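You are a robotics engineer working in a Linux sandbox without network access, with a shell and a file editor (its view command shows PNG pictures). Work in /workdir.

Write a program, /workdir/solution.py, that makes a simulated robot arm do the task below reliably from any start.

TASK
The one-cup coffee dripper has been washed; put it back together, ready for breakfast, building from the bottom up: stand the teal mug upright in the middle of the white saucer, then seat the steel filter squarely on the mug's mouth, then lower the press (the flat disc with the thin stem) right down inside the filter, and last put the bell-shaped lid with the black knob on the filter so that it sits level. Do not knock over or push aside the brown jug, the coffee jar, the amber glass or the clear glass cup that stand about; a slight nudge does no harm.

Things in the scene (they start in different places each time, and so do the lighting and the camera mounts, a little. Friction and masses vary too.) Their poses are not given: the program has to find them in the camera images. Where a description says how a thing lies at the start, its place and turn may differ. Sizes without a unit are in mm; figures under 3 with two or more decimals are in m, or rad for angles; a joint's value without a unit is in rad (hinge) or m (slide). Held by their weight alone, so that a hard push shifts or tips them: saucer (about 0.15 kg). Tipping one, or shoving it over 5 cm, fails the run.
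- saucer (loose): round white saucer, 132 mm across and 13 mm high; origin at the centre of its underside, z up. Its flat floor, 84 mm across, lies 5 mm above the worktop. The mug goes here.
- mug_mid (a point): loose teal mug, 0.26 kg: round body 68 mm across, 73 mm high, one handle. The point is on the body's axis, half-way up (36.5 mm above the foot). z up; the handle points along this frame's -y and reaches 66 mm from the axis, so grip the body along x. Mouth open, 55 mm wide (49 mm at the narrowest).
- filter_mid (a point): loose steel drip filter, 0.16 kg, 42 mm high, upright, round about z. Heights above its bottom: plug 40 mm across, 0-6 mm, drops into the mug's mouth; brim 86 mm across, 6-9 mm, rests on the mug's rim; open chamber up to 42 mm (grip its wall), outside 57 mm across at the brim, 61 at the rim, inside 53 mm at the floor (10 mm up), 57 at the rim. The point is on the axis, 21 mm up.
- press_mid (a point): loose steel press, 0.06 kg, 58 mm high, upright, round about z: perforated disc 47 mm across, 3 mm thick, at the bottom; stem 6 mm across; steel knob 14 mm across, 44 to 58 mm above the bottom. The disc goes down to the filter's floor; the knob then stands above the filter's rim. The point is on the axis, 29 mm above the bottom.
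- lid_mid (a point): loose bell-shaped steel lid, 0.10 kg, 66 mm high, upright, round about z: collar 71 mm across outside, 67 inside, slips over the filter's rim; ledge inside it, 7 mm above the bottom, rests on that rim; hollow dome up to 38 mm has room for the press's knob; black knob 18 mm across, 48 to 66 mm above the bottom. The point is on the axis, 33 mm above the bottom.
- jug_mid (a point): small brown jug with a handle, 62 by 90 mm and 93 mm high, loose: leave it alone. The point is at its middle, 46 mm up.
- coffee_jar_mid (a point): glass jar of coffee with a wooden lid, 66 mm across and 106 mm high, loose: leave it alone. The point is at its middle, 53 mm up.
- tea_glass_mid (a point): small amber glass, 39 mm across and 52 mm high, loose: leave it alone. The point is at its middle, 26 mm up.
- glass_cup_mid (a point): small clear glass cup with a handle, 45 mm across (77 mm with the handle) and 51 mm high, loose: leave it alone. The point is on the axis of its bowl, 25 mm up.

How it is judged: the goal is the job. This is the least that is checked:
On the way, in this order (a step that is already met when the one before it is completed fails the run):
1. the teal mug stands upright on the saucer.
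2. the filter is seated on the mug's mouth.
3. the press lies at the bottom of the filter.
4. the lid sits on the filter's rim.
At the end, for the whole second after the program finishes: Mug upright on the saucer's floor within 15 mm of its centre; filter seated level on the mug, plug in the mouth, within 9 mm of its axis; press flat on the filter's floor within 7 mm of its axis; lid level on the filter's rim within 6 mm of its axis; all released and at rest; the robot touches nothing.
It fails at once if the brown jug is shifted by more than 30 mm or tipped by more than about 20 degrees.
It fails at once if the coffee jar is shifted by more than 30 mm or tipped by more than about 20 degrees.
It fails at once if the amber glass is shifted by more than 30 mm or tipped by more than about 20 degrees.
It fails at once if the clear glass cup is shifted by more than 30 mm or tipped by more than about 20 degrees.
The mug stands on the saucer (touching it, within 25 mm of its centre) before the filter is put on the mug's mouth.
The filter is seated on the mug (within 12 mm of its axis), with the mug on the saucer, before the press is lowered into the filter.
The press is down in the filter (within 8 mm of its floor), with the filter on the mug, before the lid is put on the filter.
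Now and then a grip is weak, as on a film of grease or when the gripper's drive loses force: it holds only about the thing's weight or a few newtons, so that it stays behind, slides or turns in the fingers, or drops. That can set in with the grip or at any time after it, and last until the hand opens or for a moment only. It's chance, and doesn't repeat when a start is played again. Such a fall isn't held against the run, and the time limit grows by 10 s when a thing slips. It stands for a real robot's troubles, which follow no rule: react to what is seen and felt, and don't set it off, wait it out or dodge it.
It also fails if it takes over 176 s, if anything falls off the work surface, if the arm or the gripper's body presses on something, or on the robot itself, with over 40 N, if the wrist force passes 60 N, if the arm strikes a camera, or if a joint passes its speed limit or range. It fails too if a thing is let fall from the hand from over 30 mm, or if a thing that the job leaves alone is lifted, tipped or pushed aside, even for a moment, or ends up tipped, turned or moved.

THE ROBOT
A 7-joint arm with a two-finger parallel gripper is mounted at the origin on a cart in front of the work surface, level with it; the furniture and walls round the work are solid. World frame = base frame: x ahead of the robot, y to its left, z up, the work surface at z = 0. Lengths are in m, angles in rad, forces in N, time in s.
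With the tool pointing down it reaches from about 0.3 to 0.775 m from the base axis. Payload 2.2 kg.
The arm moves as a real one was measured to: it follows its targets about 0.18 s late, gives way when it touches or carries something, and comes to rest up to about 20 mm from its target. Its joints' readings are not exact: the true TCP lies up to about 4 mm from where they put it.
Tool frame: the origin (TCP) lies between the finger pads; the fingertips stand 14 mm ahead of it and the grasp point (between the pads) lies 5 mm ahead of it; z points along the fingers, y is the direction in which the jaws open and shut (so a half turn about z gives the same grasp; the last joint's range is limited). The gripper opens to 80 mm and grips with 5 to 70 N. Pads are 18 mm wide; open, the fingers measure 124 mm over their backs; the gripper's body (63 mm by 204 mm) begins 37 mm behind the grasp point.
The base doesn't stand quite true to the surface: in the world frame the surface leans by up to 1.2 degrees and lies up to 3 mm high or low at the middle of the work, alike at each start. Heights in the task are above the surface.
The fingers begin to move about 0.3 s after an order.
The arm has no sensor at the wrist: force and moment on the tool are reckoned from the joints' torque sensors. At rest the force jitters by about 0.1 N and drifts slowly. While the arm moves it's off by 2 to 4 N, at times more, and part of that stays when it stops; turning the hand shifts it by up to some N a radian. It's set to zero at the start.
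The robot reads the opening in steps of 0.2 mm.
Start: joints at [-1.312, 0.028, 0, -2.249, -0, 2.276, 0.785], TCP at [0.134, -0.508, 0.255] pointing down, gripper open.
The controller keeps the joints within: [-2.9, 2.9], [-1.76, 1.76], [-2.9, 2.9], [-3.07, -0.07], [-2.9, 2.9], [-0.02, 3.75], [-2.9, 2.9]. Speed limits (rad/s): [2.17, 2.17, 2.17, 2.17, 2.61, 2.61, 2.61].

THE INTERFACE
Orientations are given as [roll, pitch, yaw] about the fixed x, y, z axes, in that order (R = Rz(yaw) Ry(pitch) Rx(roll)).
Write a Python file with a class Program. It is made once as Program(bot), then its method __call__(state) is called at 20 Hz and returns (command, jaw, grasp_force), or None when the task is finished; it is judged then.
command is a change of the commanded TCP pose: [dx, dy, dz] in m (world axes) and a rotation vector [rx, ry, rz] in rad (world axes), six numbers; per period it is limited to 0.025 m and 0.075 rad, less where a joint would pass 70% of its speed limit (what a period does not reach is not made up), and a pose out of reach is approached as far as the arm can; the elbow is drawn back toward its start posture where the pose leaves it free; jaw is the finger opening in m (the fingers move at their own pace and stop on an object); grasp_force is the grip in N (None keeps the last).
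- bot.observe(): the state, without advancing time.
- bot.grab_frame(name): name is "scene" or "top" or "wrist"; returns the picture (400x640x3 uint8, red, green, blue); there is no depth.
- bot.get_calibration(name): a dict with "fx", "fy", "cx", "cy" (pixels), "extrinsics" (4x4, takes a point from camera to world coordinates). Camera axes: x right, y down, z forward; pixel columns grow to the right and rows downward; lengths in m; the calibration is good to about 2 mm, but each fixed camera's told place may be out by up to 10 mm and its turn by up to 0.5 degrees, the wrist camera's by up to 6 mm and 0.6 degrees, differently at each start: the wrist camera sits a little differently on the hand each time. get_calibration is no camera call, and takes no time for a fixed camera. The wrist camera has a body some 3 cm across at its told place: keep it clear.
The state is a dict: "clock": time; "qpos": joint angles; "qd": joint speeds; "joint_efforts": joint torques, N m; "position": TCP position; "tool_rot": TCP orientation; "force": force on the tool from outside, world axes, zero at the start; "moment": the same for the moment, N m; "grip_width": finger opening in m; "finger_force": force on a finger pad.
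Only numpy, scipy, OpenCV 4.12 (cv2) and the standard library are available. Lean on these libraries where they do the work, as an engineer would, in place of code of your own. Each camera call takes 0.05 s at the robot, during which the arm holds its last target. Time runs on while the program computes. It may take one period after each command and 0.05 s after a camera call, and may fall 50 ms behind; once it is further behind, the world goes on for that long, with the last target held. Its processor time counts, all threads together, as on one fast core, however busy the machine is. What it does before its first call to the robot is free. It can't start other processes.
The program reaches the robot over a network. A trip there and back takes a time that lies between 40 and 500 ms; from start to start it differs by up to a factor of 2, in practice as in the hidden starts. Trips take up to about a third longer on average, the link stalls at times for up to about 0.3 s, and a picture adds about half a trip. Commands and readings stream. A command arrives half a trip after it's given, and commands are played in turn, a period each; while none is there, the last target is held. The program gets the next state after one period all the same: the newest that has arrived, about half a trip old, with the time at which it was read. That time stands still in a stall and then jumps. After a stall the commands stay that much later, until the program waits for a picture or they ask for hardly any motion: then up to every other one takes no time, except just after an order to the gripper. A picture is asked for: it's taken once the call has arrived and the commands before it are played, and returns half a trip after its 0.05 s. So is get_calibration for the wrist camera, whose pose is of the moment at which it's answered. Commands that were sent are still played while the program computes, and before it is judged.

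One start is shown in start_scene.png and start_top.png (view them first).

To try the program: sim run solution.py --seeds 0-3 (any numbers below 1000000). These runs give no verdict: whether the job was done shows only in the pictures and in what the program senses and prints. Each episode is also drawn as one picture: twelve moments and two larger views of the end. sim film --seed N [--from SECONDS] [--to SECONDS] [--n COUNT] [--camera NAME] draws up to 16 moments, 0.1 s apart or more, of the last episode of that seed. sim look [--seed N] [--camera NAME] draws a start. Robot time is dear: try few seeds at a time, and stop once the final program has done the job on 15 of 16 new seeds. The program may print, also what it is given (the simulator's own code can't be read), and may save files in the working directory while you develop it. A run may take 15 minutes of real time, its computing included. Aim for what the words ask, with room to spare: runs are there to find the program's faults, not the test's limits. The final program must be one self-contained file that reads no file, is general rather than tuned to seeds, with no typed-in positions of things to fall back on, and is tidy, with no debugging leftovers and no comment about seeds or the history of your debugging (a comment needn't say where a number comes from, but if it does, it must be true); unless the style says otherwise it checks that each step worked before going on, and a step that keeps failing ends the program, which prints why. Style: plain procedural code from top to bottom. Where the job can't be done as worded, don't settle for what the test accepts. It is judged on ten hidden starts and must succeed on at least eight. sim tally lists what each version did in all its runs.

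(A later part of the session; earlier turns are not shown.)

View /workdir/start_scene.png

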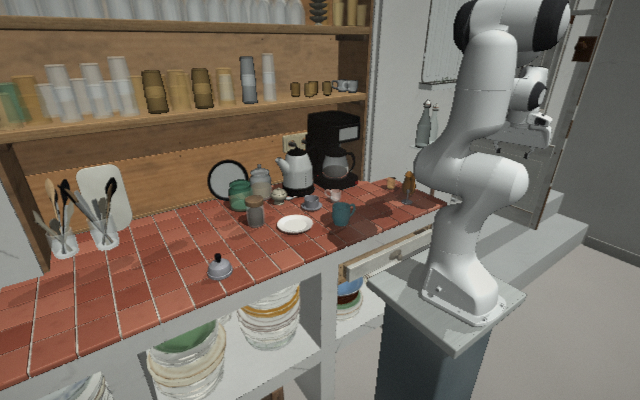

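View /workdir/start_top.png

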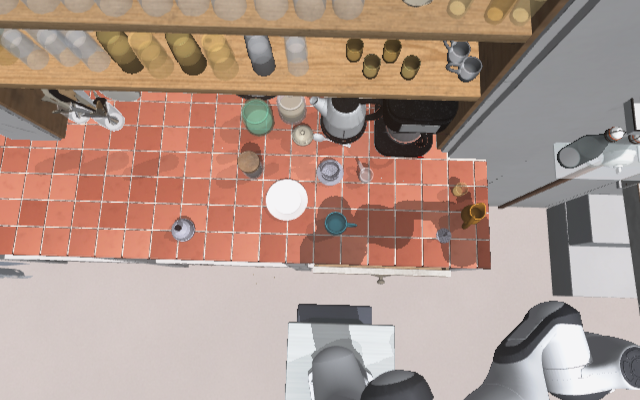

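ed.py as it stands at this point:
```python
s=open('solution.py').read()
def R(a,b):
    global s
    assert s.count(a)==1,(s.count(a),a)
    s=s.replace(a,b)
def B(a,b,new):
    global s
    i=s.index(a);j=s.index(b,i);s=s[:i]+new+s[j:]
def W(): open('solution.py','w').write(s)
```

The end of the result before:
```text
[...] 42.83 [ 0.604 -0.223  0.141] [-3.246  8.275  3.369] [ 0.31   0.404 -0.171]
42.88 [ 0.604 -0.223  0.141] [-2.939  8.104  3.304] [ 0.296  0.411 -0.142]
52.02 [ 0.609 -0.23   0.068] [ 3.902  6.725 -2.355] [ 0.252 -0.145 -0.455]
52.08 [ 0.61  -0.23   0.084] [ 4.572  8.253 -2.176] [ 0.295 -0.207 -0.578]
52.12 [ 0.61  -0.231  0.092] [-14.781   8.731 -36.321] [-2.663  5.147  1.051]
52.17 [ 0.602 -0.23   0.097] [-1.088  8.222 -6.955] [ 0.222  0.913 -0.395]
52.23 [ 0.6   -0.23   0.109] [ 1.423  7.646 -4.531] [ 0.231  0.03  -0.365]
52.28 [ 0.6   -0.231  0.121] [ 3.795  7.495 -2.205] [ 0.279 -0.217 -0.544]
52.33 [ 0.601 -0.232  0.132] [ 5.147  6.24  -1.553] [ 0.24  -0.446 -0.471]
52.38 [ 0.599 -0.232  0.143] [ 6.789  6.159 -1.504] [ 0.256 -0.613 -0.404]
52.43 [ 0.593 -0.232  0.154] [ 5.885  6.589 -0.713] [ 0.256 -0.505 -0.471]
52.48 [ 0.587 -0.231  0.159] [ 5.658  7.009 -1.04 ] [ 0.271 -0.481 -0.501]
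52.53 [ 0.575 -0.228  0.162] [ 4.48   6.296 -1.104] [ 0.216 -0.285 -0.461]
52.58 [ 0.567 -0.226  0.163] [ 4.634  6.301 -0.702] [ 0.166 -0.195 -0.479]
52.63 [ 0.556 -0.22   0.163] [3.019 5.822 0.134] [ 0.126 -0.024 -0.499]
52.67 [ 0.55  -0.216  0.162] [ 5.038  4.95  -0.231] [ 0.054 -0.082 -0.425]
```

```bash
cd /workdir && ls data; python3 - <<'F'
import pickle,numpy as np,glob
np.set_printoptions(precision=1,suppress=True,linewidth=200)
n=0
for f in sorted(glob.glob('data/run_*.pkl')):
    L=pickle.load(open(f,'rb'))
    seg=[];prev=None
    for st,t,r,h in L['log']:
        if h and h!=prev: seg.append([])
        if h: seg[-1].append((st['clock'],st['finger_force'],st['grip_width']*1e3,r[2] if r else 0,h))
        prev=h
    for s in seg:
        n+=1
        a=np.array([x[:4] for x in s]); w=(a[:,1]<.85*a[:,3])&(a[:,0]>a[0,0]+.4)
        if w.any(): print(f,s[0][4],'held %.1f s'%(a[-1,0]-a[0,0]),'weak from %.1f to %.1f'%(a[w,0][0]-a[0,0],a[w,0][-1]-a[0,0]),'F',a[::10,1])
print(n)
F
```

```text
probe1.pkl
run_0.pkl
run_1.pkl
run_10.pkl
run_11.pkl
run_12.pkl
run_13.pkl
run_14.pkl
run_2.pkl
run_250.pkl
run_258.pkl
run_3.pkl
run_4.pkl
run_5.pkl
run_6.pkl
run_7.pkl
run_8.pkl
run_9.pkl
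start_00.pkl
start_01.pkl
start_02.pkl
start_03.pkl
start_04.pkl
start_05.pkl
start_06.pkl
start_07.pkl
start_08.pkl
start_09.pkl
start_10.pkl
start_11.pkl
start_12.pkl
start_13.pkl
start_14.pkl
start_15.pkl
start_16.pkl
start_17.pkl
start_18.pkl
start_19.pkl
start_20.pkl
start_207.pkl
start_21.pkl
start_22.pkl
start_23.pkl
data/run_1.pkl lid held 8.6 s weak from 0.5 to 8.6 F [30.  12.9 12.9 12.9 12.9 12.9 12.9 12.9 12.9 12.9 12.9 12.9 12.9 12.9 12.9 12.9]
data/run_11.pkl mug held 3.8 s weak from 0.5 to 3.8 F [44.9  7.4  7.4  7.4  7.4  7.4  7.4  7.4]
data/run_11.pkl mug held 3.5 s weak from 3.1 to 3.5 F [44.9 44.9 44.9 44.9 44.9 44.9  0. ]
data/run_12.pkl filter held 3.0 s weak from 2.8 to 3.0 F [34.9 34.9 34.9 34.9 34.9  0. ]
data/run_13.pkl filter held 4.9 s weak from 4.6 to 4.9 F [34.9 34.9 34.9 34.9 34.9 34.9 34.9 34.9 34.9  0. ]
data/run_13.pkl press held 1.0 s weak from 0.4 to 1.0 F [30.   2.1]
data/run_13.pkl press held 3.5 s weak from 3.2 to 3.5 F [30. 30. 30. 30. 30.  0.]
data/run_14.pkl mug held 4.7 s weak from 4.4 to 4.7 F [44.9 44.9 44.9 44.9 44.9 44.9 44.9 44.9 44.9]
data/run_2.pkl press held 1.1 s weak from 0.4 to 1.1 F [25.   2.3  2.3]
data/run_250.pkl mug held 2.7 s weak from 0.4 to 2.7 F [45.  11.6 11.6 11.6 11.6]
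data/run_250.pkl mug held 8.0 s weak from 0.4 to 0.6 F [44.9 21.3 44.9 44.9 44.9 44.9 44.9 44.9 44.9 44.9 44.9 44.9 44.9 44.9 44.9]
data/run_3.pkl mug held 8.5 s weak from 0.5 to 0.6 F [45.  21.1 44.9 44.9 44.9 44.9 44.9 44.9 44.9 44.9 44.9 44.9 44.9 44.9 44.9 44.9]
data/run_4.pkl filter held 10.0 s weak from 0.8 to 0.8 F [34.7 34.8 35.  35.  35.  35.  35.  35.  35.  35.  35.  35.  35.  35.  35.  35.  35.  35.  35.  34.9]
data/run_9.pkl press held 10.4 s weak from 5.3 to 5.3 F [30.  30.  30.  30.  30.  30.  30.  30.  30.  30.   3.7 30.  30.  30.  30.  30.  30.  30.  30.  30. ]
67
```

```bash
cd /workdir && python3 - <<'F'
from ed import *
R('''    pose, share = fit_edges(view.cues, lambda pose, points: project(view.camera, posed(pose, points)),
                            lambda pose: visible_edges(name, pose, view), starts,
                            lambda pose: np.r_[20 * (pose - middle)[:3], np.tile(stiffness * tolerance * pose[3:], 8)], tolerance)
''','''
    def prior(pose):
        # In eight shares, so that the robust loss does not write the lean off as one outlier.
        return np.r_[20 * (pose - middle)[:3], np.tile(stiffness * tolerance * pose[3:], 8)]

    pose, share = fit_edges(view.cues, lambda pose, points: project(view.camera, posed(pose, points)),
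                            lambda pose: visible_edges(name, pose, view), starts, prior, tolerance)
''')
R('''    times = np.r_[0, np.cumsum(np.maximum(np.linalg.norm(legs[:, :3], axis=1) / pace, np.abs(legs[:, 3]) / 1.2) + 1e-6)]
''','''    durations = np.maximum(np.linalg.norm(legs[:, :3], axis=1) / pace, np.abs(legs[:, 3]) / 1.2)
    times = np.r_[0, np.cumsum(durations + 1e-6)]
''')
B('''        self.robot = SimpleNamespace(''','''        self.commands''','''        self.robot = SimpleNamespace(
            bot=bot, state=state, states=deque([state] * 2, 4),  # what was sensed lately
            target=target, targets=deque([target], LAG + 2), jaw=0.08, force=30, push=np.zeros(3),  # what was ordered
            camera=None, tilt_error=np.zeros(3), top_error=np.zeros(3),  # calibration
            feet={}, leans={}, handles={}, stack_yaw=0.0,  # where the things are
            held=None, held_width=0.0, hang=np.zeros(3), home=None)  # the part in the hand
''')
W()
F
awk 'length>120{print FILENAME": "FNR": "length}' solution.py; python3 -m pyflakes solution.py 2>&1 | head; sim run solution.py --seeds 100-103
```

```text
seed 100: ran (88.48 s, 4.17 s of it while the program computed)
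  peaks (forces smoothed over 0.04 s; joint_speed as a share of its limit): {'wrist_N': 4.86, 'joint_speed': 0.39}
  printed:
    The mug is in place: 1.1 mm aside, -1.2 mm high and 1.1 degrees askew.
    The filter is in place: 0.4 mm aside, 0.6 mm high and 1.0 degrees askew.
    The press is in place: 2.3 mm aside, -4.0 mm high and 2.1 degrees askew.
    The lid is in place: 0.6 mm aside, 1.0 mm high and 0.6 degrees askew.
    The dripper is ready.
seed 101: ran (86.56 s, 4.12 s of it while the program computed)
  peaks (forces smoothed over 0.04 s; joint_speed as a share of its limit): {'wrist_N': 5.6, 'joint_speed': 0.66}
  printed:
    The mug is in place: 0.6 mm aside, -1.3 mm high and 1.5 degrees askew.
    The filter is in place: 1.0 mm aside, 0.1 mm high and 0.8 degrees askew.
    The press is in place: 0.3 mm aside, -0.5 mm high and 0.9 degrees askew.
    The lid is in place: 1.1 mm aside, 0.8 mm high and 1.7 degrees askew.
    The dripper is ready.
seed 102: ran (91.37 s, 4.54 s of it while the program computed)
  peaks (forces smoothed over 0.04 s; joint_speed as a share of its limit): {'wrist_N': 4.24, 'joint_speed': 0.58}
  printed:
    The mug is in place: 1.2 mm aside, -0.7 mm high and 1.6 degrees askew.
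    The filter is in place: 2.6 mm aside, -0.4 mm high and 0.6 degrees askew.
    The press is in place: 2.1 mm aside, 2.1 mm high and 1.2 degrees askew.
    The lid is in place: 1.4 mm aside, 1.6 mm high and 1.5 degrees askew.
    The dripper is ready.
seed 103: ran (93.54 s, 3.57 s of it while the program computed)
  peaks (forces smoothed over 0.04 s; joint_speed as a share of its limit): {'wrist_N': 5.45, 'joint_speed': 0.49}
  printed:
    The mug is in place: 0.9 mm aside, -0.7 mm high and 1.4 degrees askew.
    The filter is in place: 1.5 mm aside, -0.1 mm high and 0.3 degrees askew.
    The press is in place: 0.9 mm aside, -0.6 mm high and 0.3 degrees askew.
    The lid is in place: 1.5 mm aside, 0.9 mm high and 1.1 degrees askew.
    The dripper is ready.
seed 100 drawn, picture: /workdir/pics/film_53_100.png
seed 101 drawn, picture: /workdir/pics/film_53_101.png
seed 102 drawn, picture: /workdir/pics/film_53_102.png
seed 103 drawn, picture: /workdir/pics/film_53_103.png
4 run
```

View /workdir/pics/film_53_100.png

```bash
cd /workdir && cat ends.py; python3 ends.py 100 101 102 103
```

View /workdir/e.png

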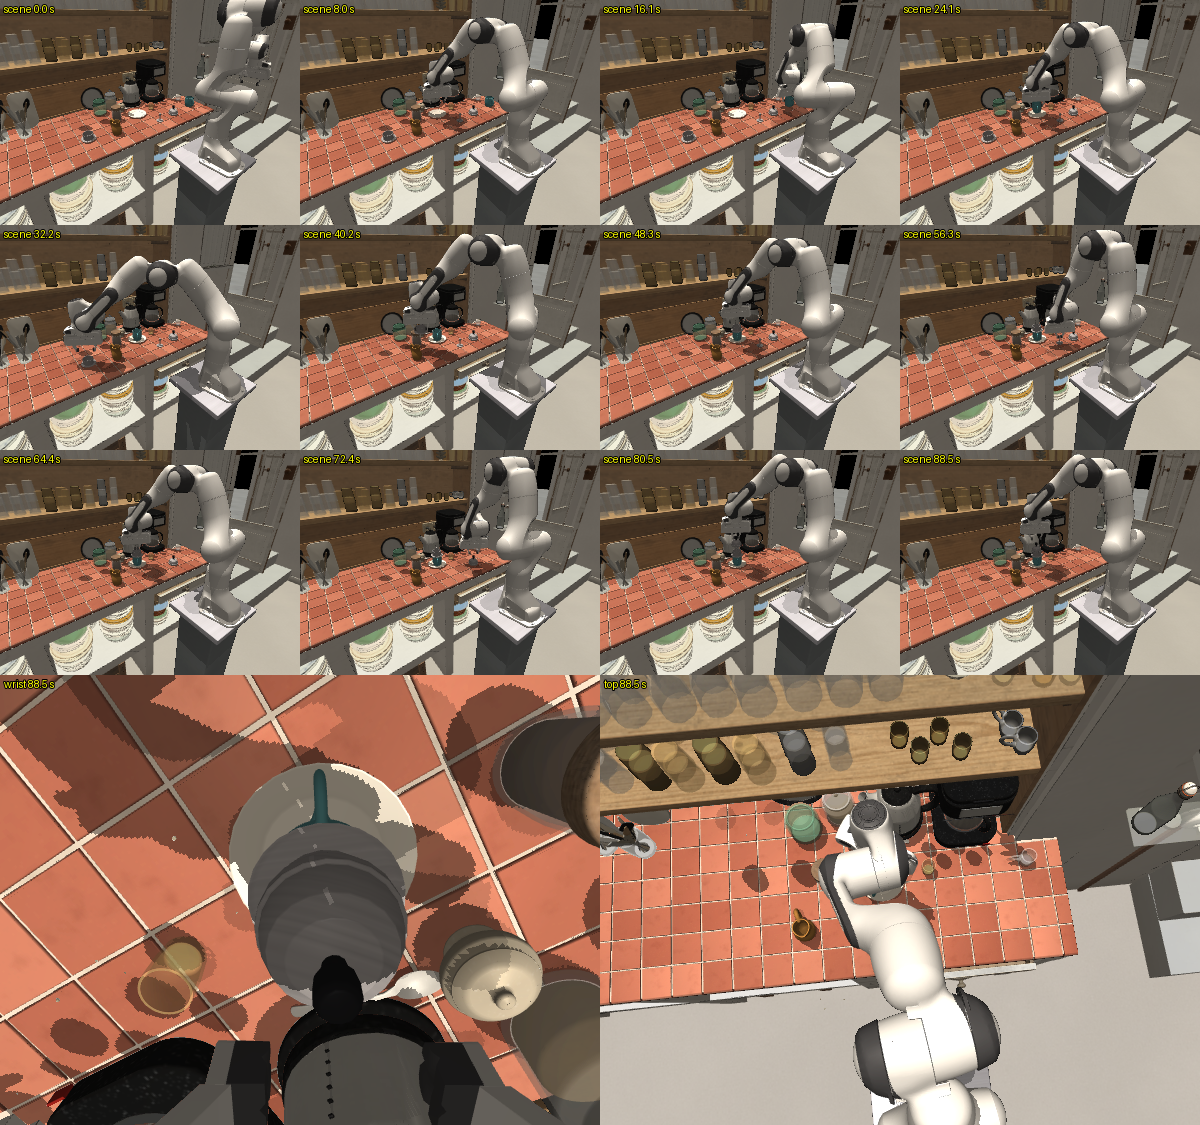

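```text
import sys,glob,cv2,numpy as np,os
V=[]
for s in sys.argv[1:]:
    f=max(glob.glob(f'pics/film_*_{s}.png'),key=os.path.getmtime);im=cv2.imread(f)[-450:].copy()
    v=np.hstack([im[:,80:520],im[60:330,720:1140].repeat(1,0)[:0].reshape(450,0,3) if 0 else cv2.resize(im[70:340,640:1180],(540,270))[np.minimum(np.arange(450),269)]]);v[270:,440:]=0
    cv2.putText(v,s,(450,320),0,1.2,(0,255,255),2);V.append(v)
while len(V)%2:V.append(V[0]*0)
cv2.imwrite('e.png',np.vstack([np.hstack(V[i:i+2]) for i in range(0,len(V),2)]))
```

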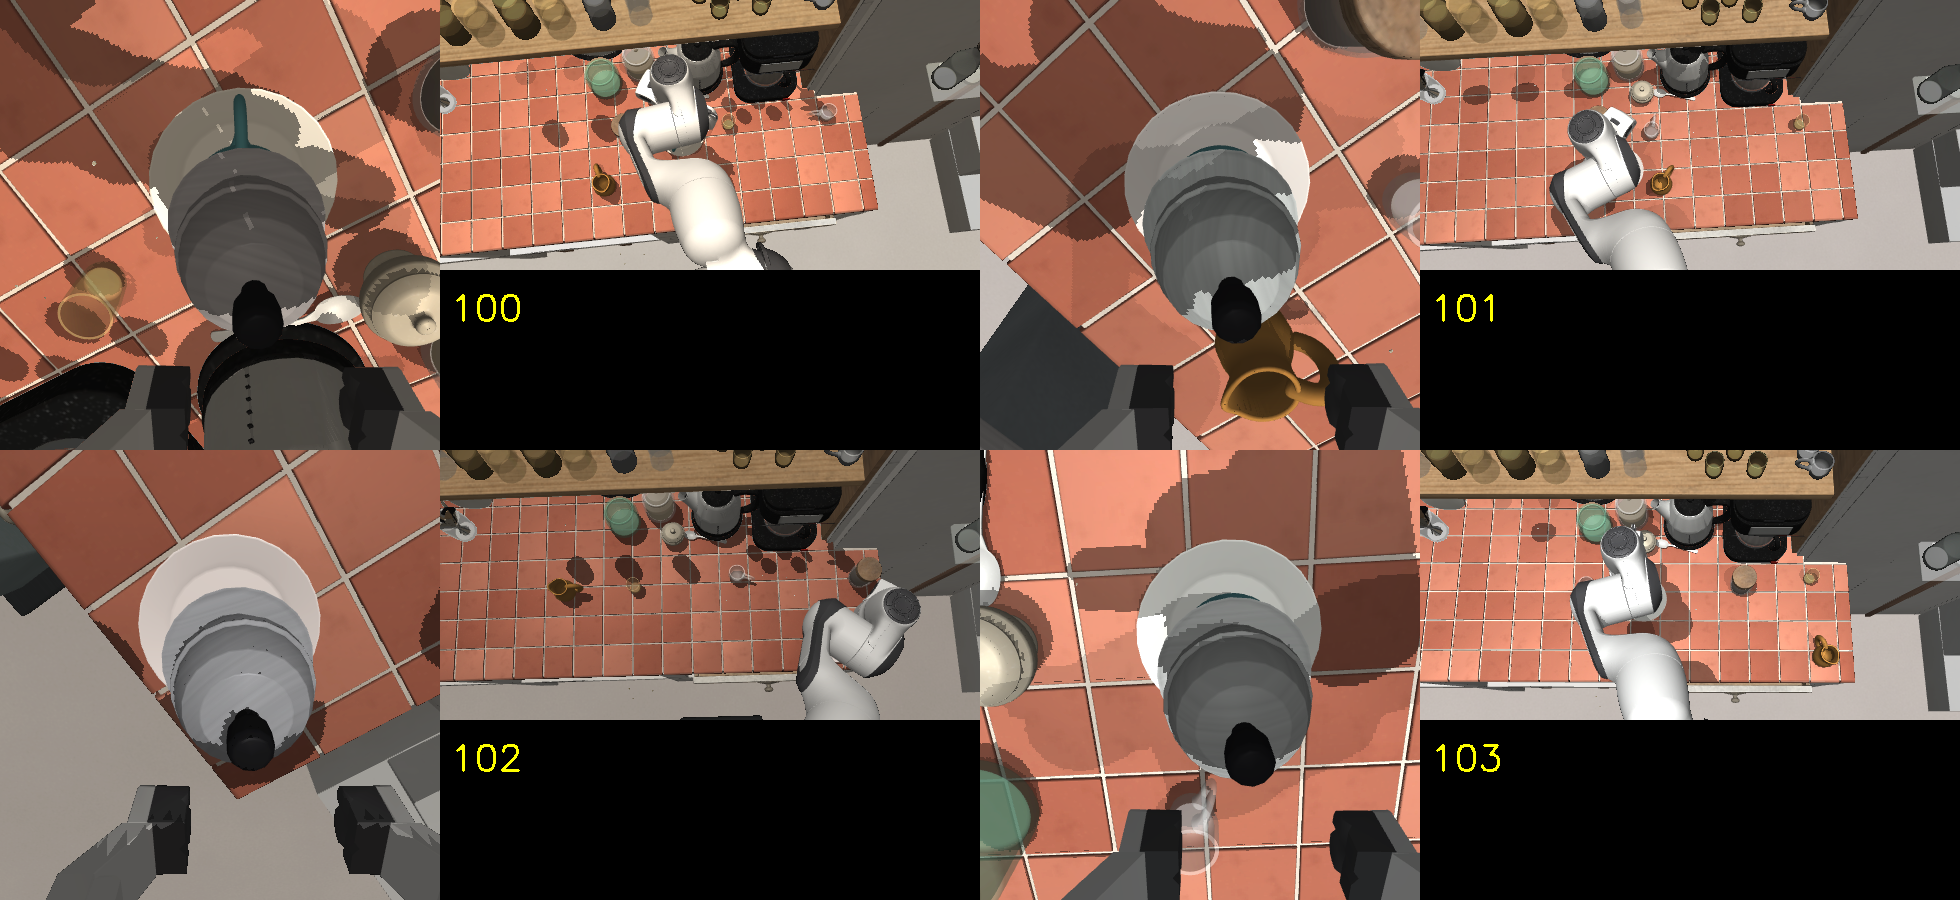

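```bash
cd /workdir && sim run solution.py --seeds 104-109 | grep -v drawn; python3 ends.py 104 105 106 107 108 109
```

View /workdir/e.png

```text
seed 104: ran (87.07 s, 4.49 s of it while the program computed)
  peaks (forces smoothed over 0.04 s; joint_speed as a share of its limit): {'wrist_N': 3.94, 'joint_speed': 0.43}
  printed:
    The mug is in place: 0.8 mm aside, -0.5 mm high and 0.8 degrees askew.
    The filter is in place: 1.9 mm aside, -0.2 mm high and 0.1 degrees askew.
    The press is in place: 0.8 mm aside, -0.5 mm high and 0.2 degrees askew.
    The lid is in place: 1.1 mm aside, 0.9 mm high and 0.9 degrees askew.
    The dripper is ready.
seed 105: ran (89.72 s, 5.12 s of it while the program computed)
  peaks (forces smoothed over 0.04 s; joint_speed as a share of its limit): {'wrist_N': 5.11, 'joint_speed': 0.35}
  printed:
    The mug is in place: 2.8 mm aside, -1.8 mm high and 1.7 degrees askew.
    The filter is in place: 1.9 mm aside, 1.0 mm high and 0.8 degrees askew.
    The press is in place: 0.7 mm aside, -0.2 mm high and 0.9 degrees askew.
    The lid is in place: 1.5 mm aside, 0.1 mm high and 0.3 degrees askew.
    The dripper is ready.
seed 106: ran (95.03 s, 5.12 s of it while the program computed)
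  peaks (forces smoothed over 0.04 s; joint_speed as a share of its limit): {'wrist_N': 4.58, 'joint_speed': 0.57}
  printed:
    The mug is in place: 2.9 mm aside, -1.0 mm high and 1.5 degrees askew.
    The filter is in place: 1.1 mm aside, -0.0 mm high and 0.7 degrees askew.
    The press is in place: 1.6 mm aside, -0.0 mm high and 1.0 degrees askew.
    The lid is in place: 1.5 mm aside, 1.1 mm high and 0.3 degrees askew.
    The dripper is ready.
seed 107: ran (112.97 s, 5.18 s of it while the program computed)
  peaks (forces smoothed over 0.04 s; joint_speed as a share of its limit): {'wrist_N': 5.29, 'joint_speed': 0.4}
  printed:
    Attempt 1 with the mug: the fingers press with only 20 N.
    The mug is in place: 3.4 mm aside, -0.9 mm high and 1.8 degrees askew.
    The filter is in place: 0.8 mm aside, 0.1 mm high and 0.8 degrees askew.
    The press is in place: 2.0 mm aside, 0.1 mm high and 0.8 degrees askew.
    The lid is in place: 2.1 mm aside, 1.1 mm high and 1.3 degrees askew.
    The dripper is ready.
seed 108: ran (84.47 s, 3.57 s of it while the program computed)
  peaks (forces smoothed over 0.04 s; joint_speed as a share of its limit): {'wrist_N': 7.18, 'joint_speed': 0.6}
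  printed:
    The mug is in place: 1.8 mm aside, -0.6 mm high and 1.4 degrees askew.
    The filter is in place: 0.9 mm aside, -0.2 mm high and 0.6 degrees askew.
    The press is in place: 0.7 mm aside, -1.9 mm high and 0.4 degrees askew.
    The lid is in place: 1.9 mm aside, 1.2 mm high and 1.3 degrees askew.
    The dripper is ready.
seed 109: ran (98.99 s, 4.53 s of it while the program computed)
  peaks (forces smoothed over 0.04 s; joint_speed as a share of its limit): {'wrist_N': 4.57, 'joint_speed': 0.24}
  printed:
    The mug is in place: 2.5 mm aside, -1.1 mm high and 1.0 degrees askew.
    Attempt 1 with the filter: the fingers press with only 4 N.
    The filter is in place: 1.2 mm aside, 0.1 mm high and 0.6 degrees askew.
    The press is in place: 1.8 mm aside, 0.1 mm high and 0.7 degrees askew.
    The lid is in place: 1.9 mm aside, 1.4 mm high and 0.8 degrees askew.
    The dripper is ready.
6 run
```

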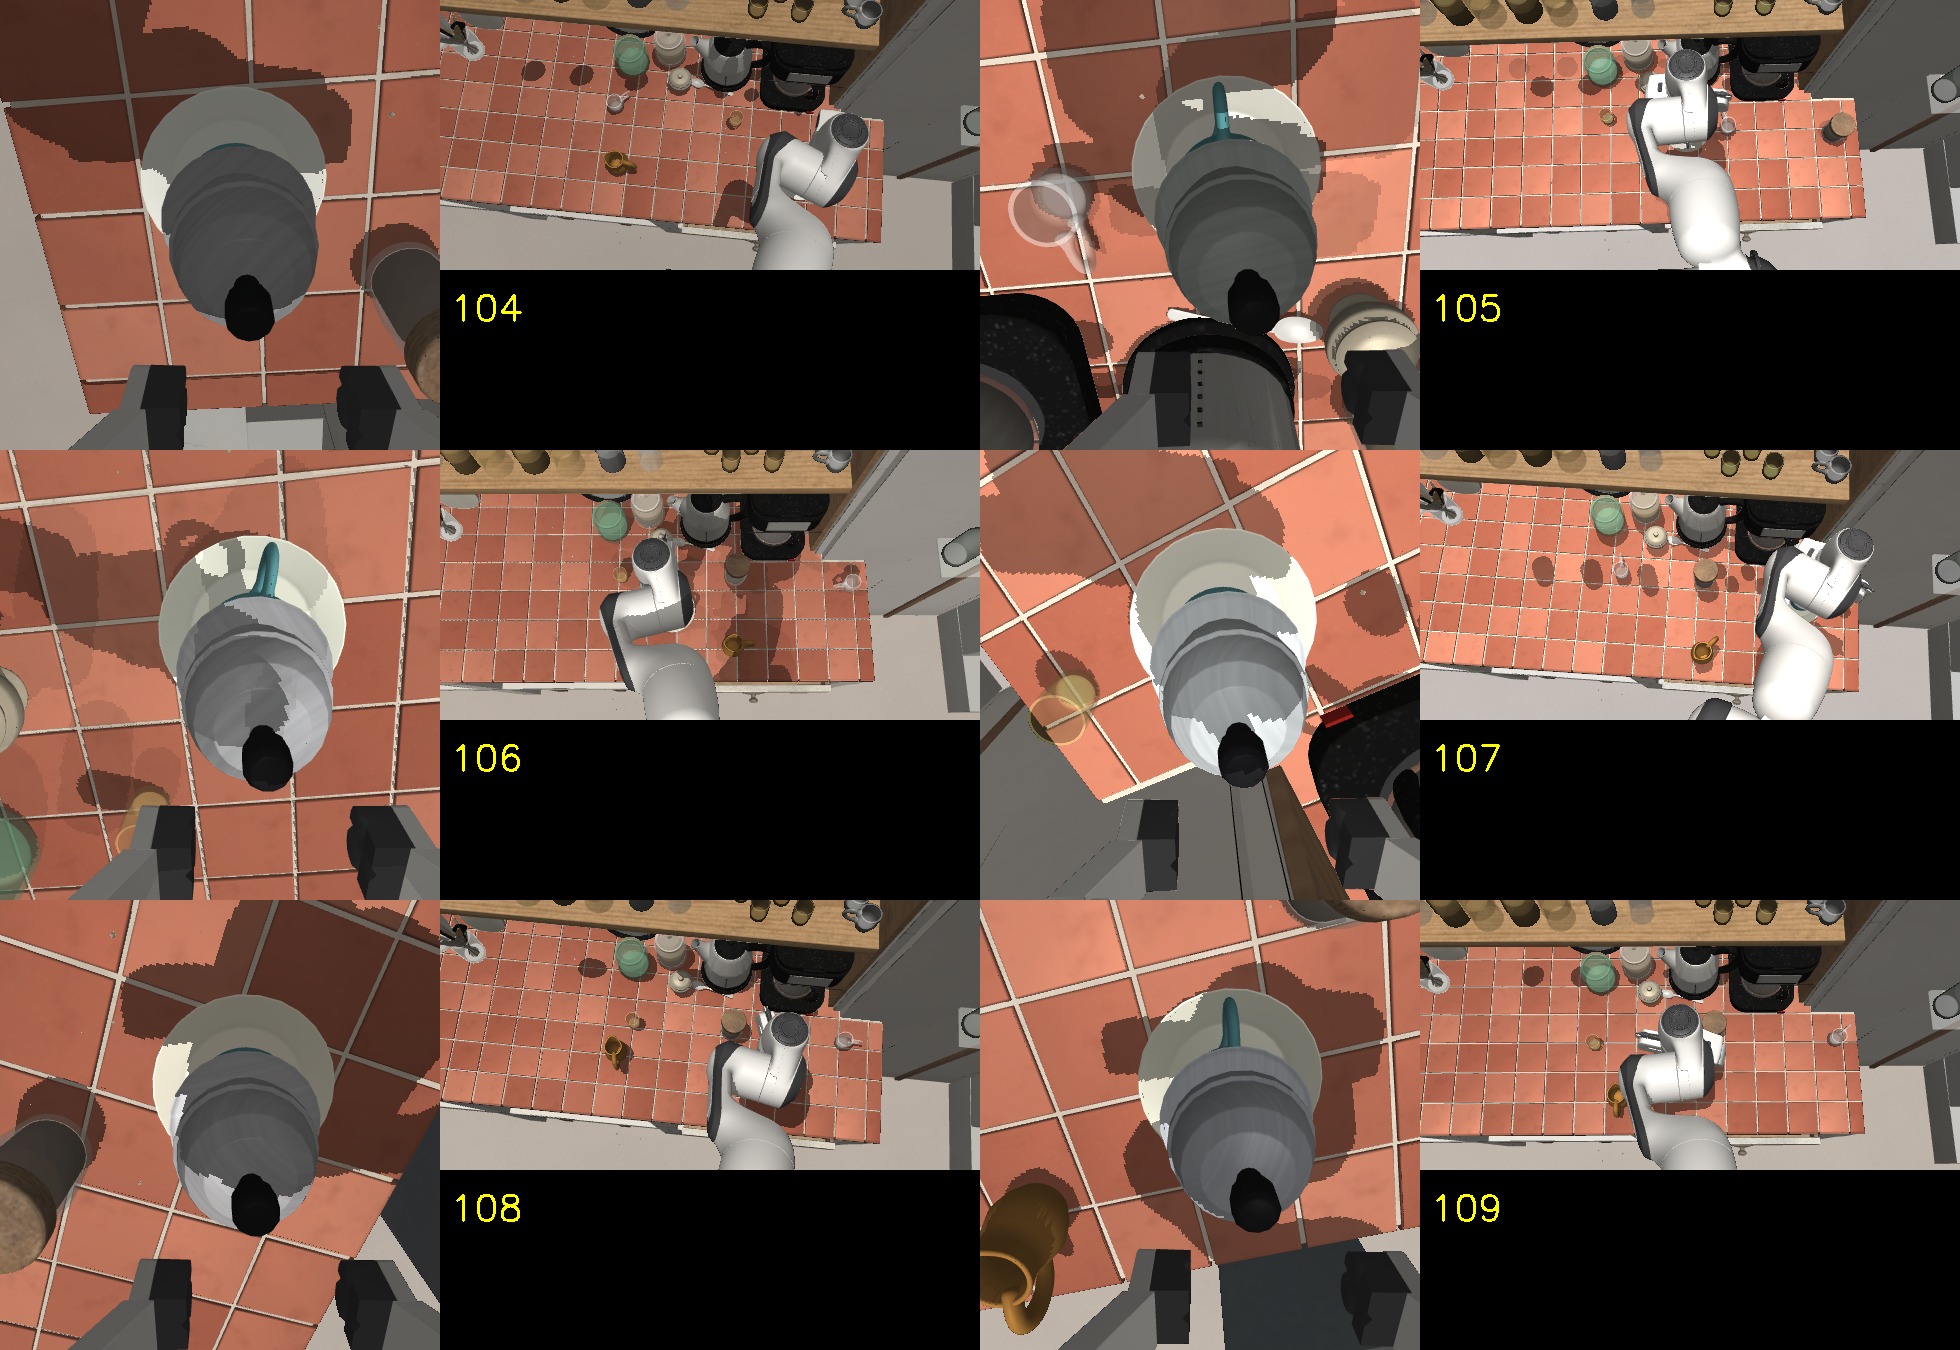

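```bash
cd /workdir && sim run solution.py --seeds 110-115 | grep -v drawn; python3 ends.py 110 111 112 113 114 115
```

View /workdir/e.png

```text
seed 110: ran (101.11 s, 5.12 s of it while the program computed)
  peaks (forces smoothed over 0.04 s; joint_speed as a share of its limit): {'wrist_N': 5.75, 'joint_speed': 0.63}
  printed:
    The mug is in place: 2.1 mm aside, -2.3 mm high and 1.2 degrees askew.
    Attempt 1 with the filter: the fingers press with only 4 N.
    The filter is in place: 3.2 mm aside, 1.1 mm high and 1.2 degrees askew.
    The press is in place: 1.3 mm aside, -1.8 mm high and 1.2 degrees askew.
    The lid is in place: 2.6 mm aside, 1.3 mm high and 0.3 degrees askew.
    The dripper is ready.
seed 111: ran (88.38 s, 4.41 s of it while the program computed)
  peaks (forces smoothed over 0.04 s; joint_speed as a share of its limit): {'wrist_N': 6.63, 'joint_speed': 0.63}
  printed:
    The mug is in place: 1.2 mm aside, -0.9 mm high and 1.6 degrees askew.
    The filter is in place: 0.9 mm aside, -0.2 mm high and 0.6 degrees askew.
    The press is in place: 1.6 mm aside, 2.0 mm high and 1.0 degrees askew.
    The lid is in place: 1.0 mm aside, 1.0 mm high and 1.1 degrees askew.
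    The dripper is ready.
seed 112: ran (93.27 s, 4.53 s of it while the program computed)
  peaks (forces smoothed over 0.04 s; joint_speed as a share of its limit): {'wrist_N': 6.8, 'joint_speed': 0.53}
  printed:
    The mug is in place: 2.2 mm aside, -1.3 mm high and 1.6 degrees askew.
    The filter is in place: 1.5 mm aside, 0.4 mm high and 0.6 degrees askew.
    The press is in place: 1.2 mm aside, -1.1 mm high and 0.9 degrees askew.
    The lid is in place: 2.6 mm aside, 1.2 mm high and 0.3 degrees askew.
    The dripper is ready.
seed 113: ran (96.71 s, 4.79 s of it while the program computed)
  peaks (forces smoothed over 0.04 s; joint_speed as a share of its limit): {'wrist_N': 6.61, 'joint_speed': 0.47}
  printed:
    The mug is in place: 1.4 mm aside, -0.8 mm high and 1.1 degrees askew.
    The filter is in place: 1.2 mm aside, -0.0 mm high and 0.2 degrees askew.
    The press is in place: 2.0 mm aside, 0.1 mm high and 0.2 degrees askew.
    The lid is in place: 1.4 mm aside, 0.4 mm high and 0.7 degrees askew.
    The dripper is ready.
seed 114: ran (89.74 s, 4.55 s of it while the program computed)
  peaks (forces smoothed over 0.04 s; joint_speed as a share of its limit): {'wrist_N': 3.37, 'joint_speed': 0.33}
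  printed:
    The mug is in place: 2.8 mm aside, -1.4 mm high and 1.8 degrees askew.
    The filter is in place: 0.5 mm aside, 0.3 mm high and 0.9 degrees askew.
    The press is in place: 0.8 mm aside, 0.4 mm high and 0.9 degrees askew.
    The lid is in place: 0.4 mm aside, 0.7 mm high and 1.5 degrees askew.
    The dripper is ready.
seed 115: ran (92.35 s, 4.13 s of it while the program computed)
  peaks (forces smoothed over 0.04 s; joint_speed as a share of its limit): {'wrist_N': 6.41, 'joint_speed': 0.5}
  printed:
    The mug is in place: 0.7 mm aside, -1.3 mm high and 1.0 degrees askew.
    The filter is in place: 0.6 mm aside, 0.3 mm high and 1.2 degrees askew.
    The press is in place: 0.7 mm aside, -0.5 mm high and 1.4 degrees askew.
    The lid is in place: 1.1 mm aside, 0.7 mm high and 0.8 degrees askew.
    The dripper is ready.
6 run
```

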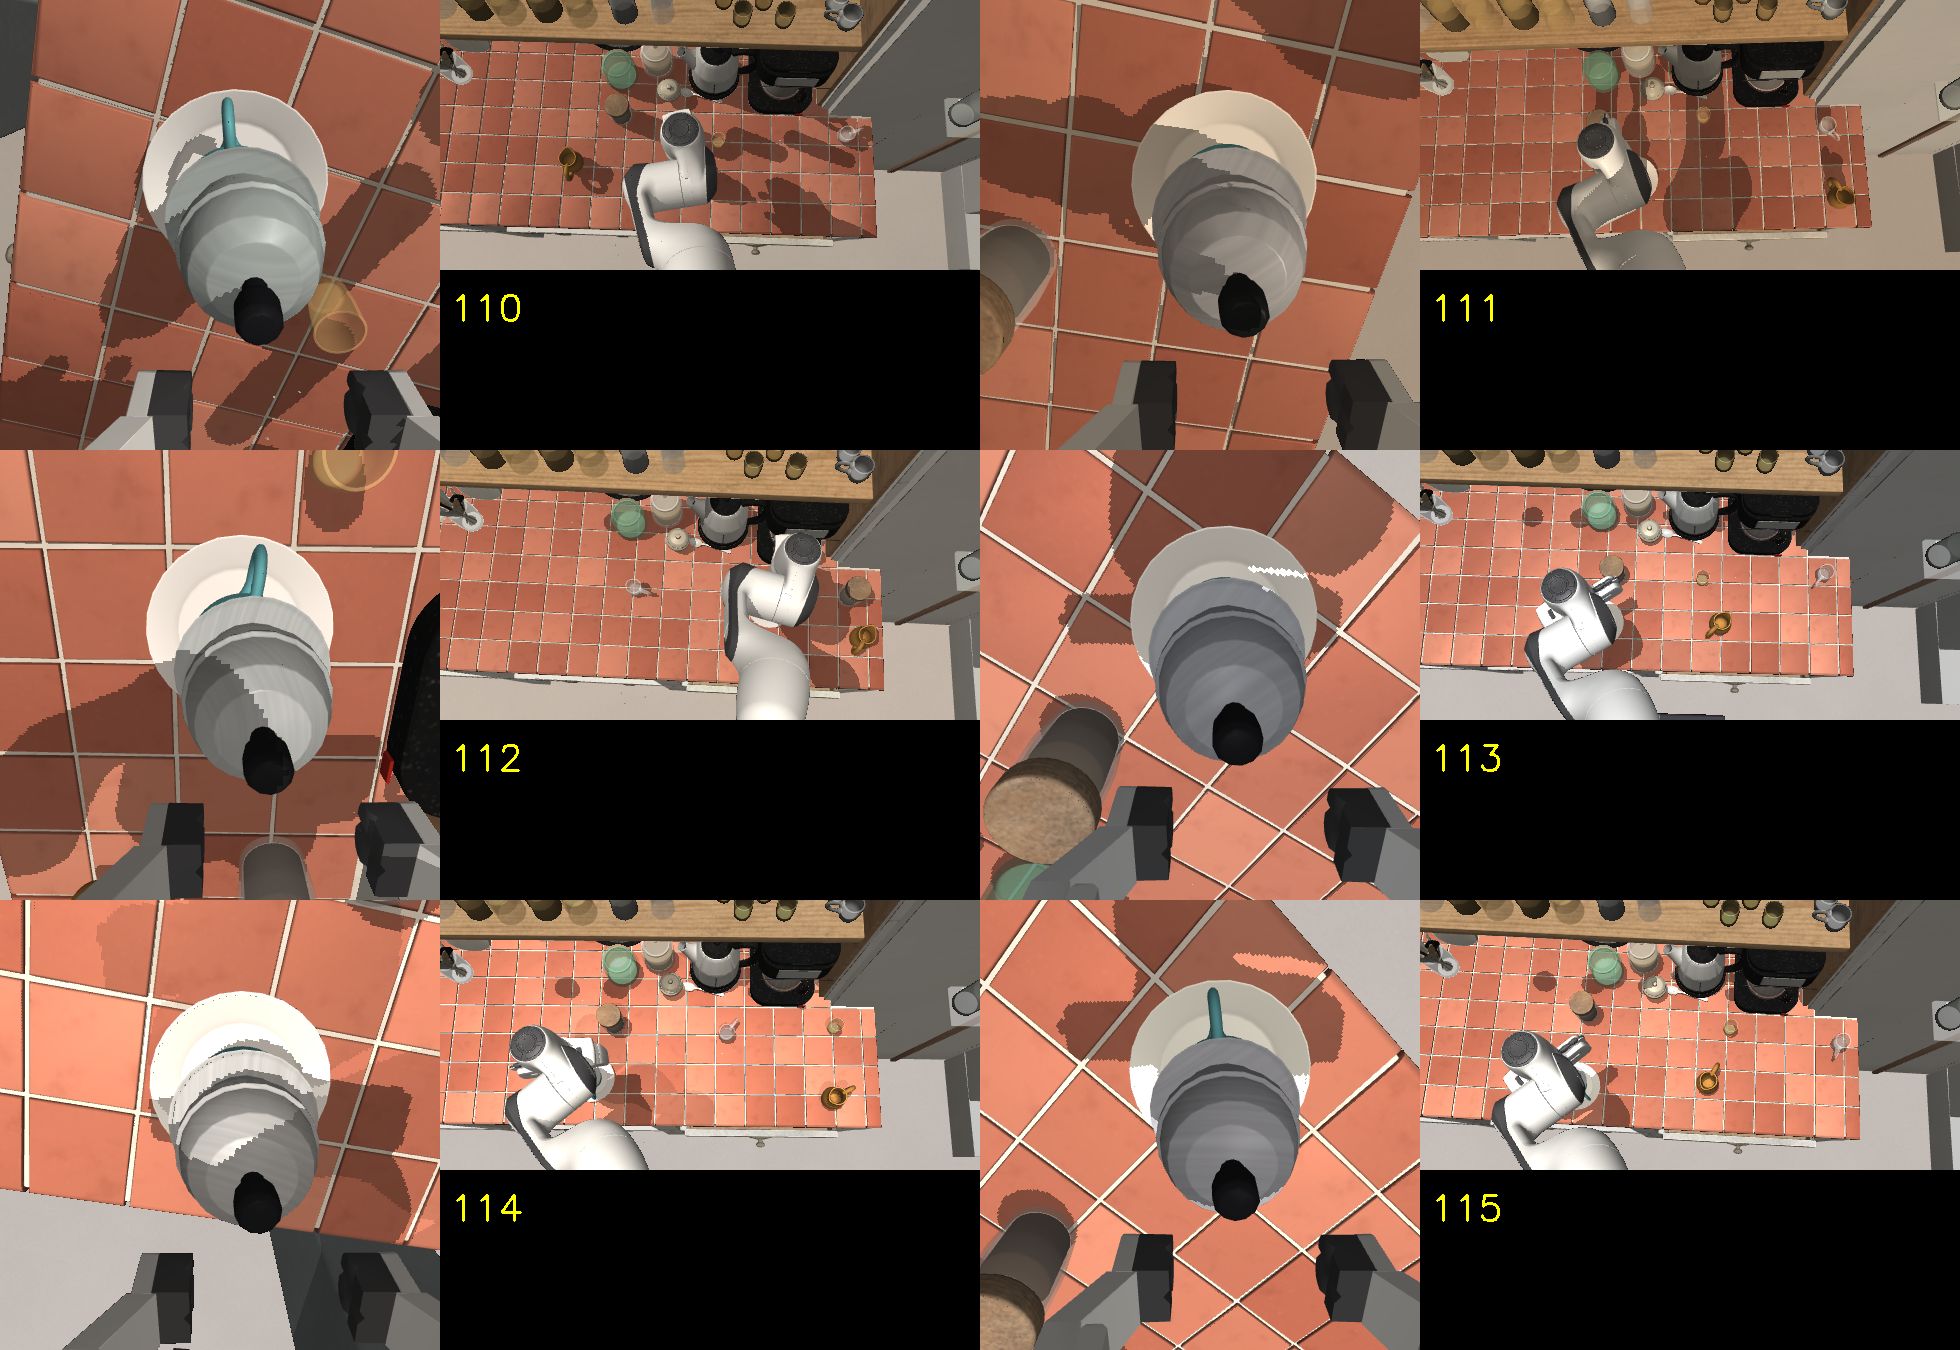

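```bash
cd /workdir && python3 - <<'F'
import subprocess,cv2,numpy as np,re
V=[]
for s in list(range(100,116))+[250,258]:
    o=subprocess.run(f'sim film --seed {s} --n 2 --camera top',shell=True,capture_output=True,text=True).stdout
    im=cv2.imread(re.search(r'/\S+png',o).group(0))
    h,w=im.shape[:2]
    if s==100: print(im.shape)
    a,b=(im[:,:w//2],im[:,w//2:]) if w>h*1.5 else (im[:h//2],im[h//2:])
    H,W=a.shape[:2]
    g=lambda x:cv2.cvtColor(x,cv2.COLOR_BGR2GRAY)
    v=np.dstack([g(b),g(b),g(a)])[int(.2*H):int(.75*H),int(.15*W):int(.9*W)]
    v=cv2.resize(v,(620,340));cv2.putText(v,str(s),(5,30),0,1,(0,255,255),2);V.append(v)
for k in (0,1): cv2.imwrite(f'b{k}.png',np.vstack([np.hstack(V[i:i+3]) for i in range(9*k,9*k+9,3)]))
F
sim tally
```

View /workdir/b0.png

View /workdir/b1.png

```text
(450, 1200, 3)
version 1, probe0.py: 2 runs, on seeds 1-2; peak wrist force 0 N, highest fall 0 mm, largest shift of a thing to be left alone 0 mm
version 2, probe0.py: 25 runs, on seeds 0-23,207; peak wrist force 0 N, highest fall 0 mm, largest shift of a thing to be left alone 0 mm
version 3, probe1.py: 1 runs, on seeds 4; peak wrist force 2 N, highest fall 0 mm, largest shift of a thing to be left alone 0 mm
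version 4, dbg.py: 1 runs, on seeds 4; peak wrist force 7 N, highest fall 0 mm, largest shift of a thing to be left alone 0 mm
version 5, dbg.py: 4 runs, on seeds 0-3; peak wrist force 5 N, highest fall 4 mm, largest shift of a thing to be left alone 0 mm
version 6, dbg.py: 4 runs, on seeds 0-3; peak wrist force 6 N, highest fall 0 mm, largest shift of a thing to be left alone 0 mm
version 7, dbg.py: 6 runs, on seeds 5-10; peak wrist force 5 N, highest fall 0 mm, largest shift of a thing to be left alone 0 mm
version 8, dbg.py: 4 runs, on seeds 11-14; peak wrist force 6 N, highest fall 70 mm, largest shift of a thing to be left alone 0 mm
version 9, dbg.py: 2 runs, on seeds 250,258; peak wrist force 16 N, highest fall 0 mm, largest shift of a thing to be left alone 0 mm
version 10, solution.py as it stands: 16 runs, on seeds 100-115; peak wrist force 7 N, highest fall 0 mm, largest shift of a thing to be left alone 0 mm
```

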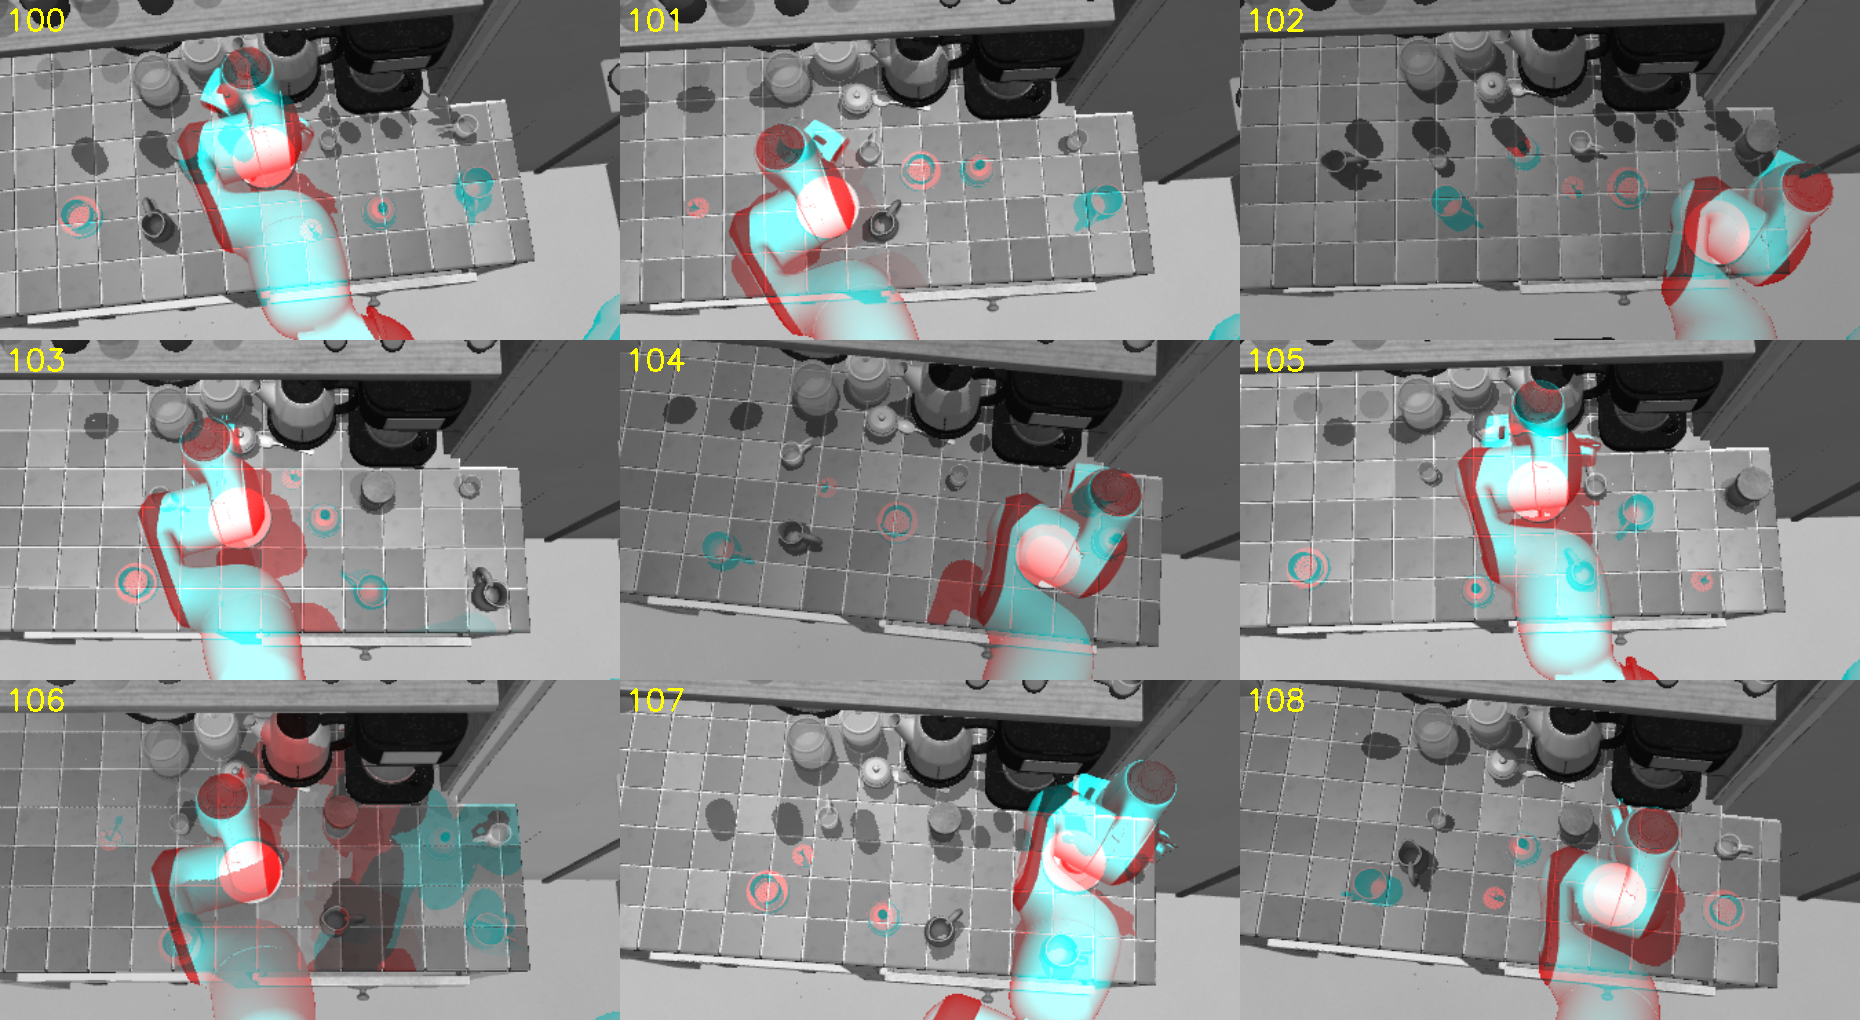

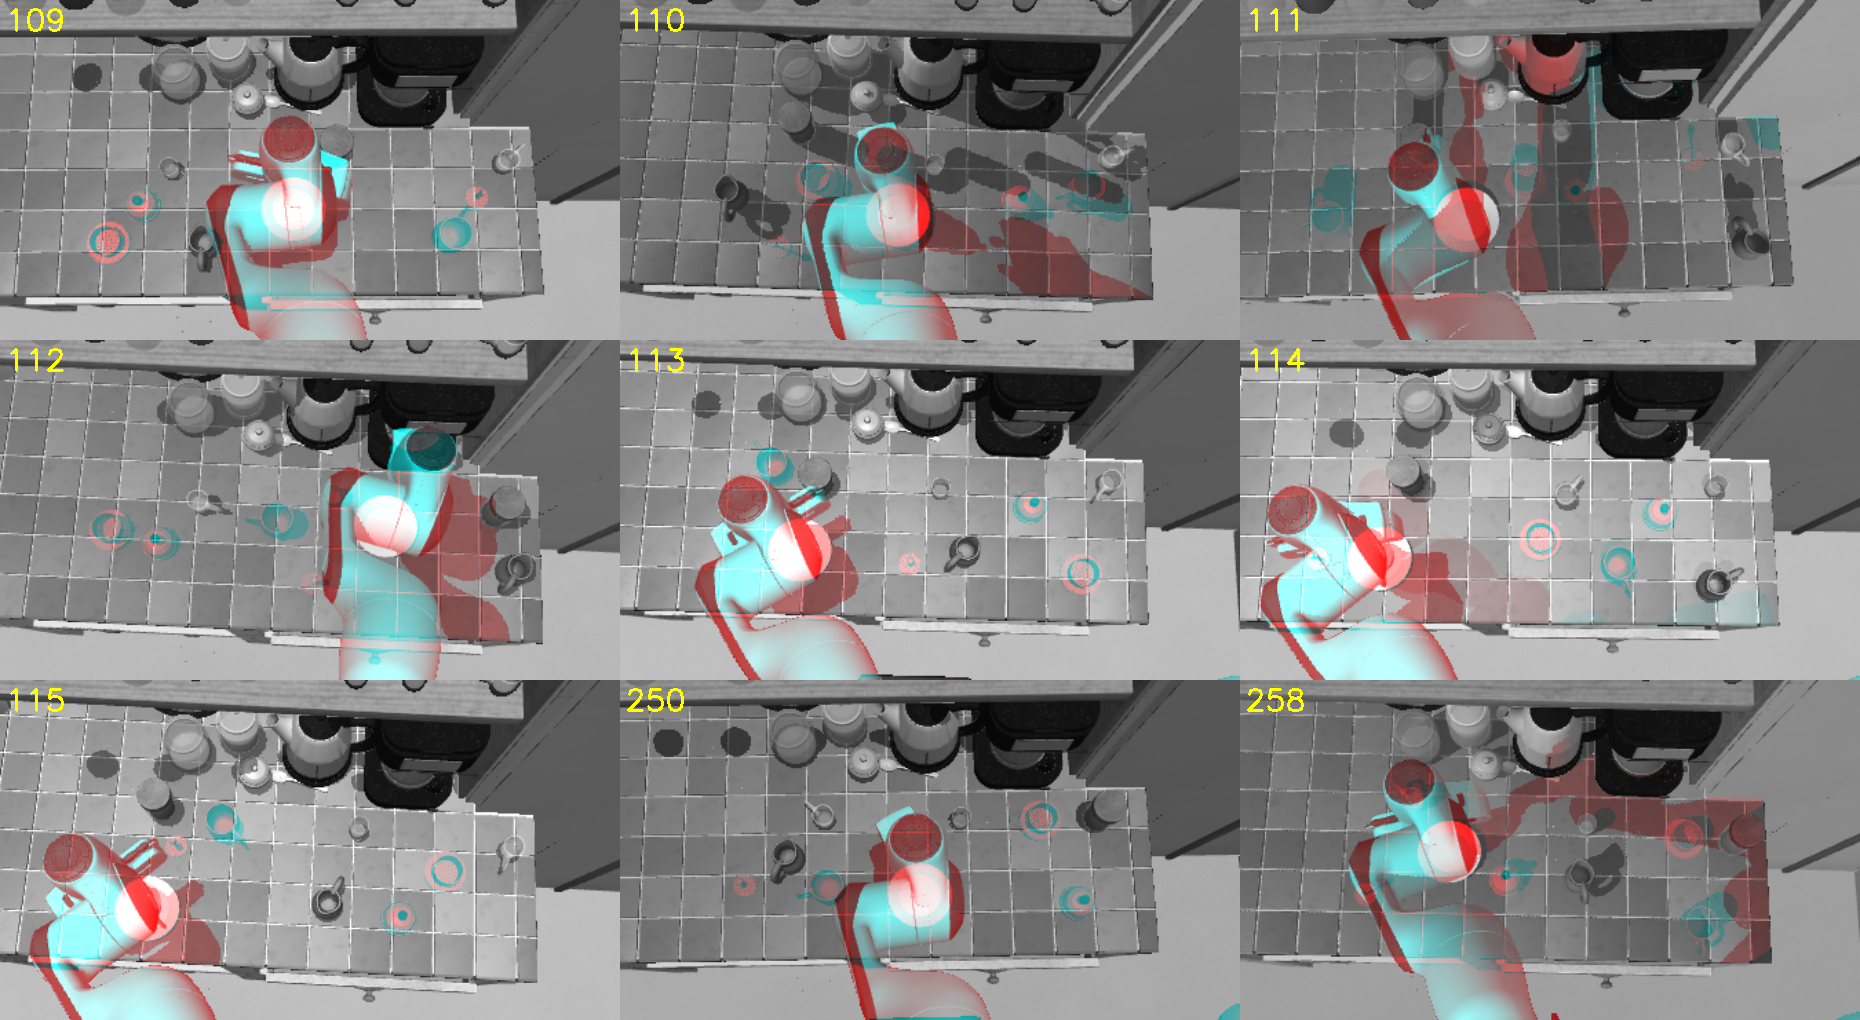

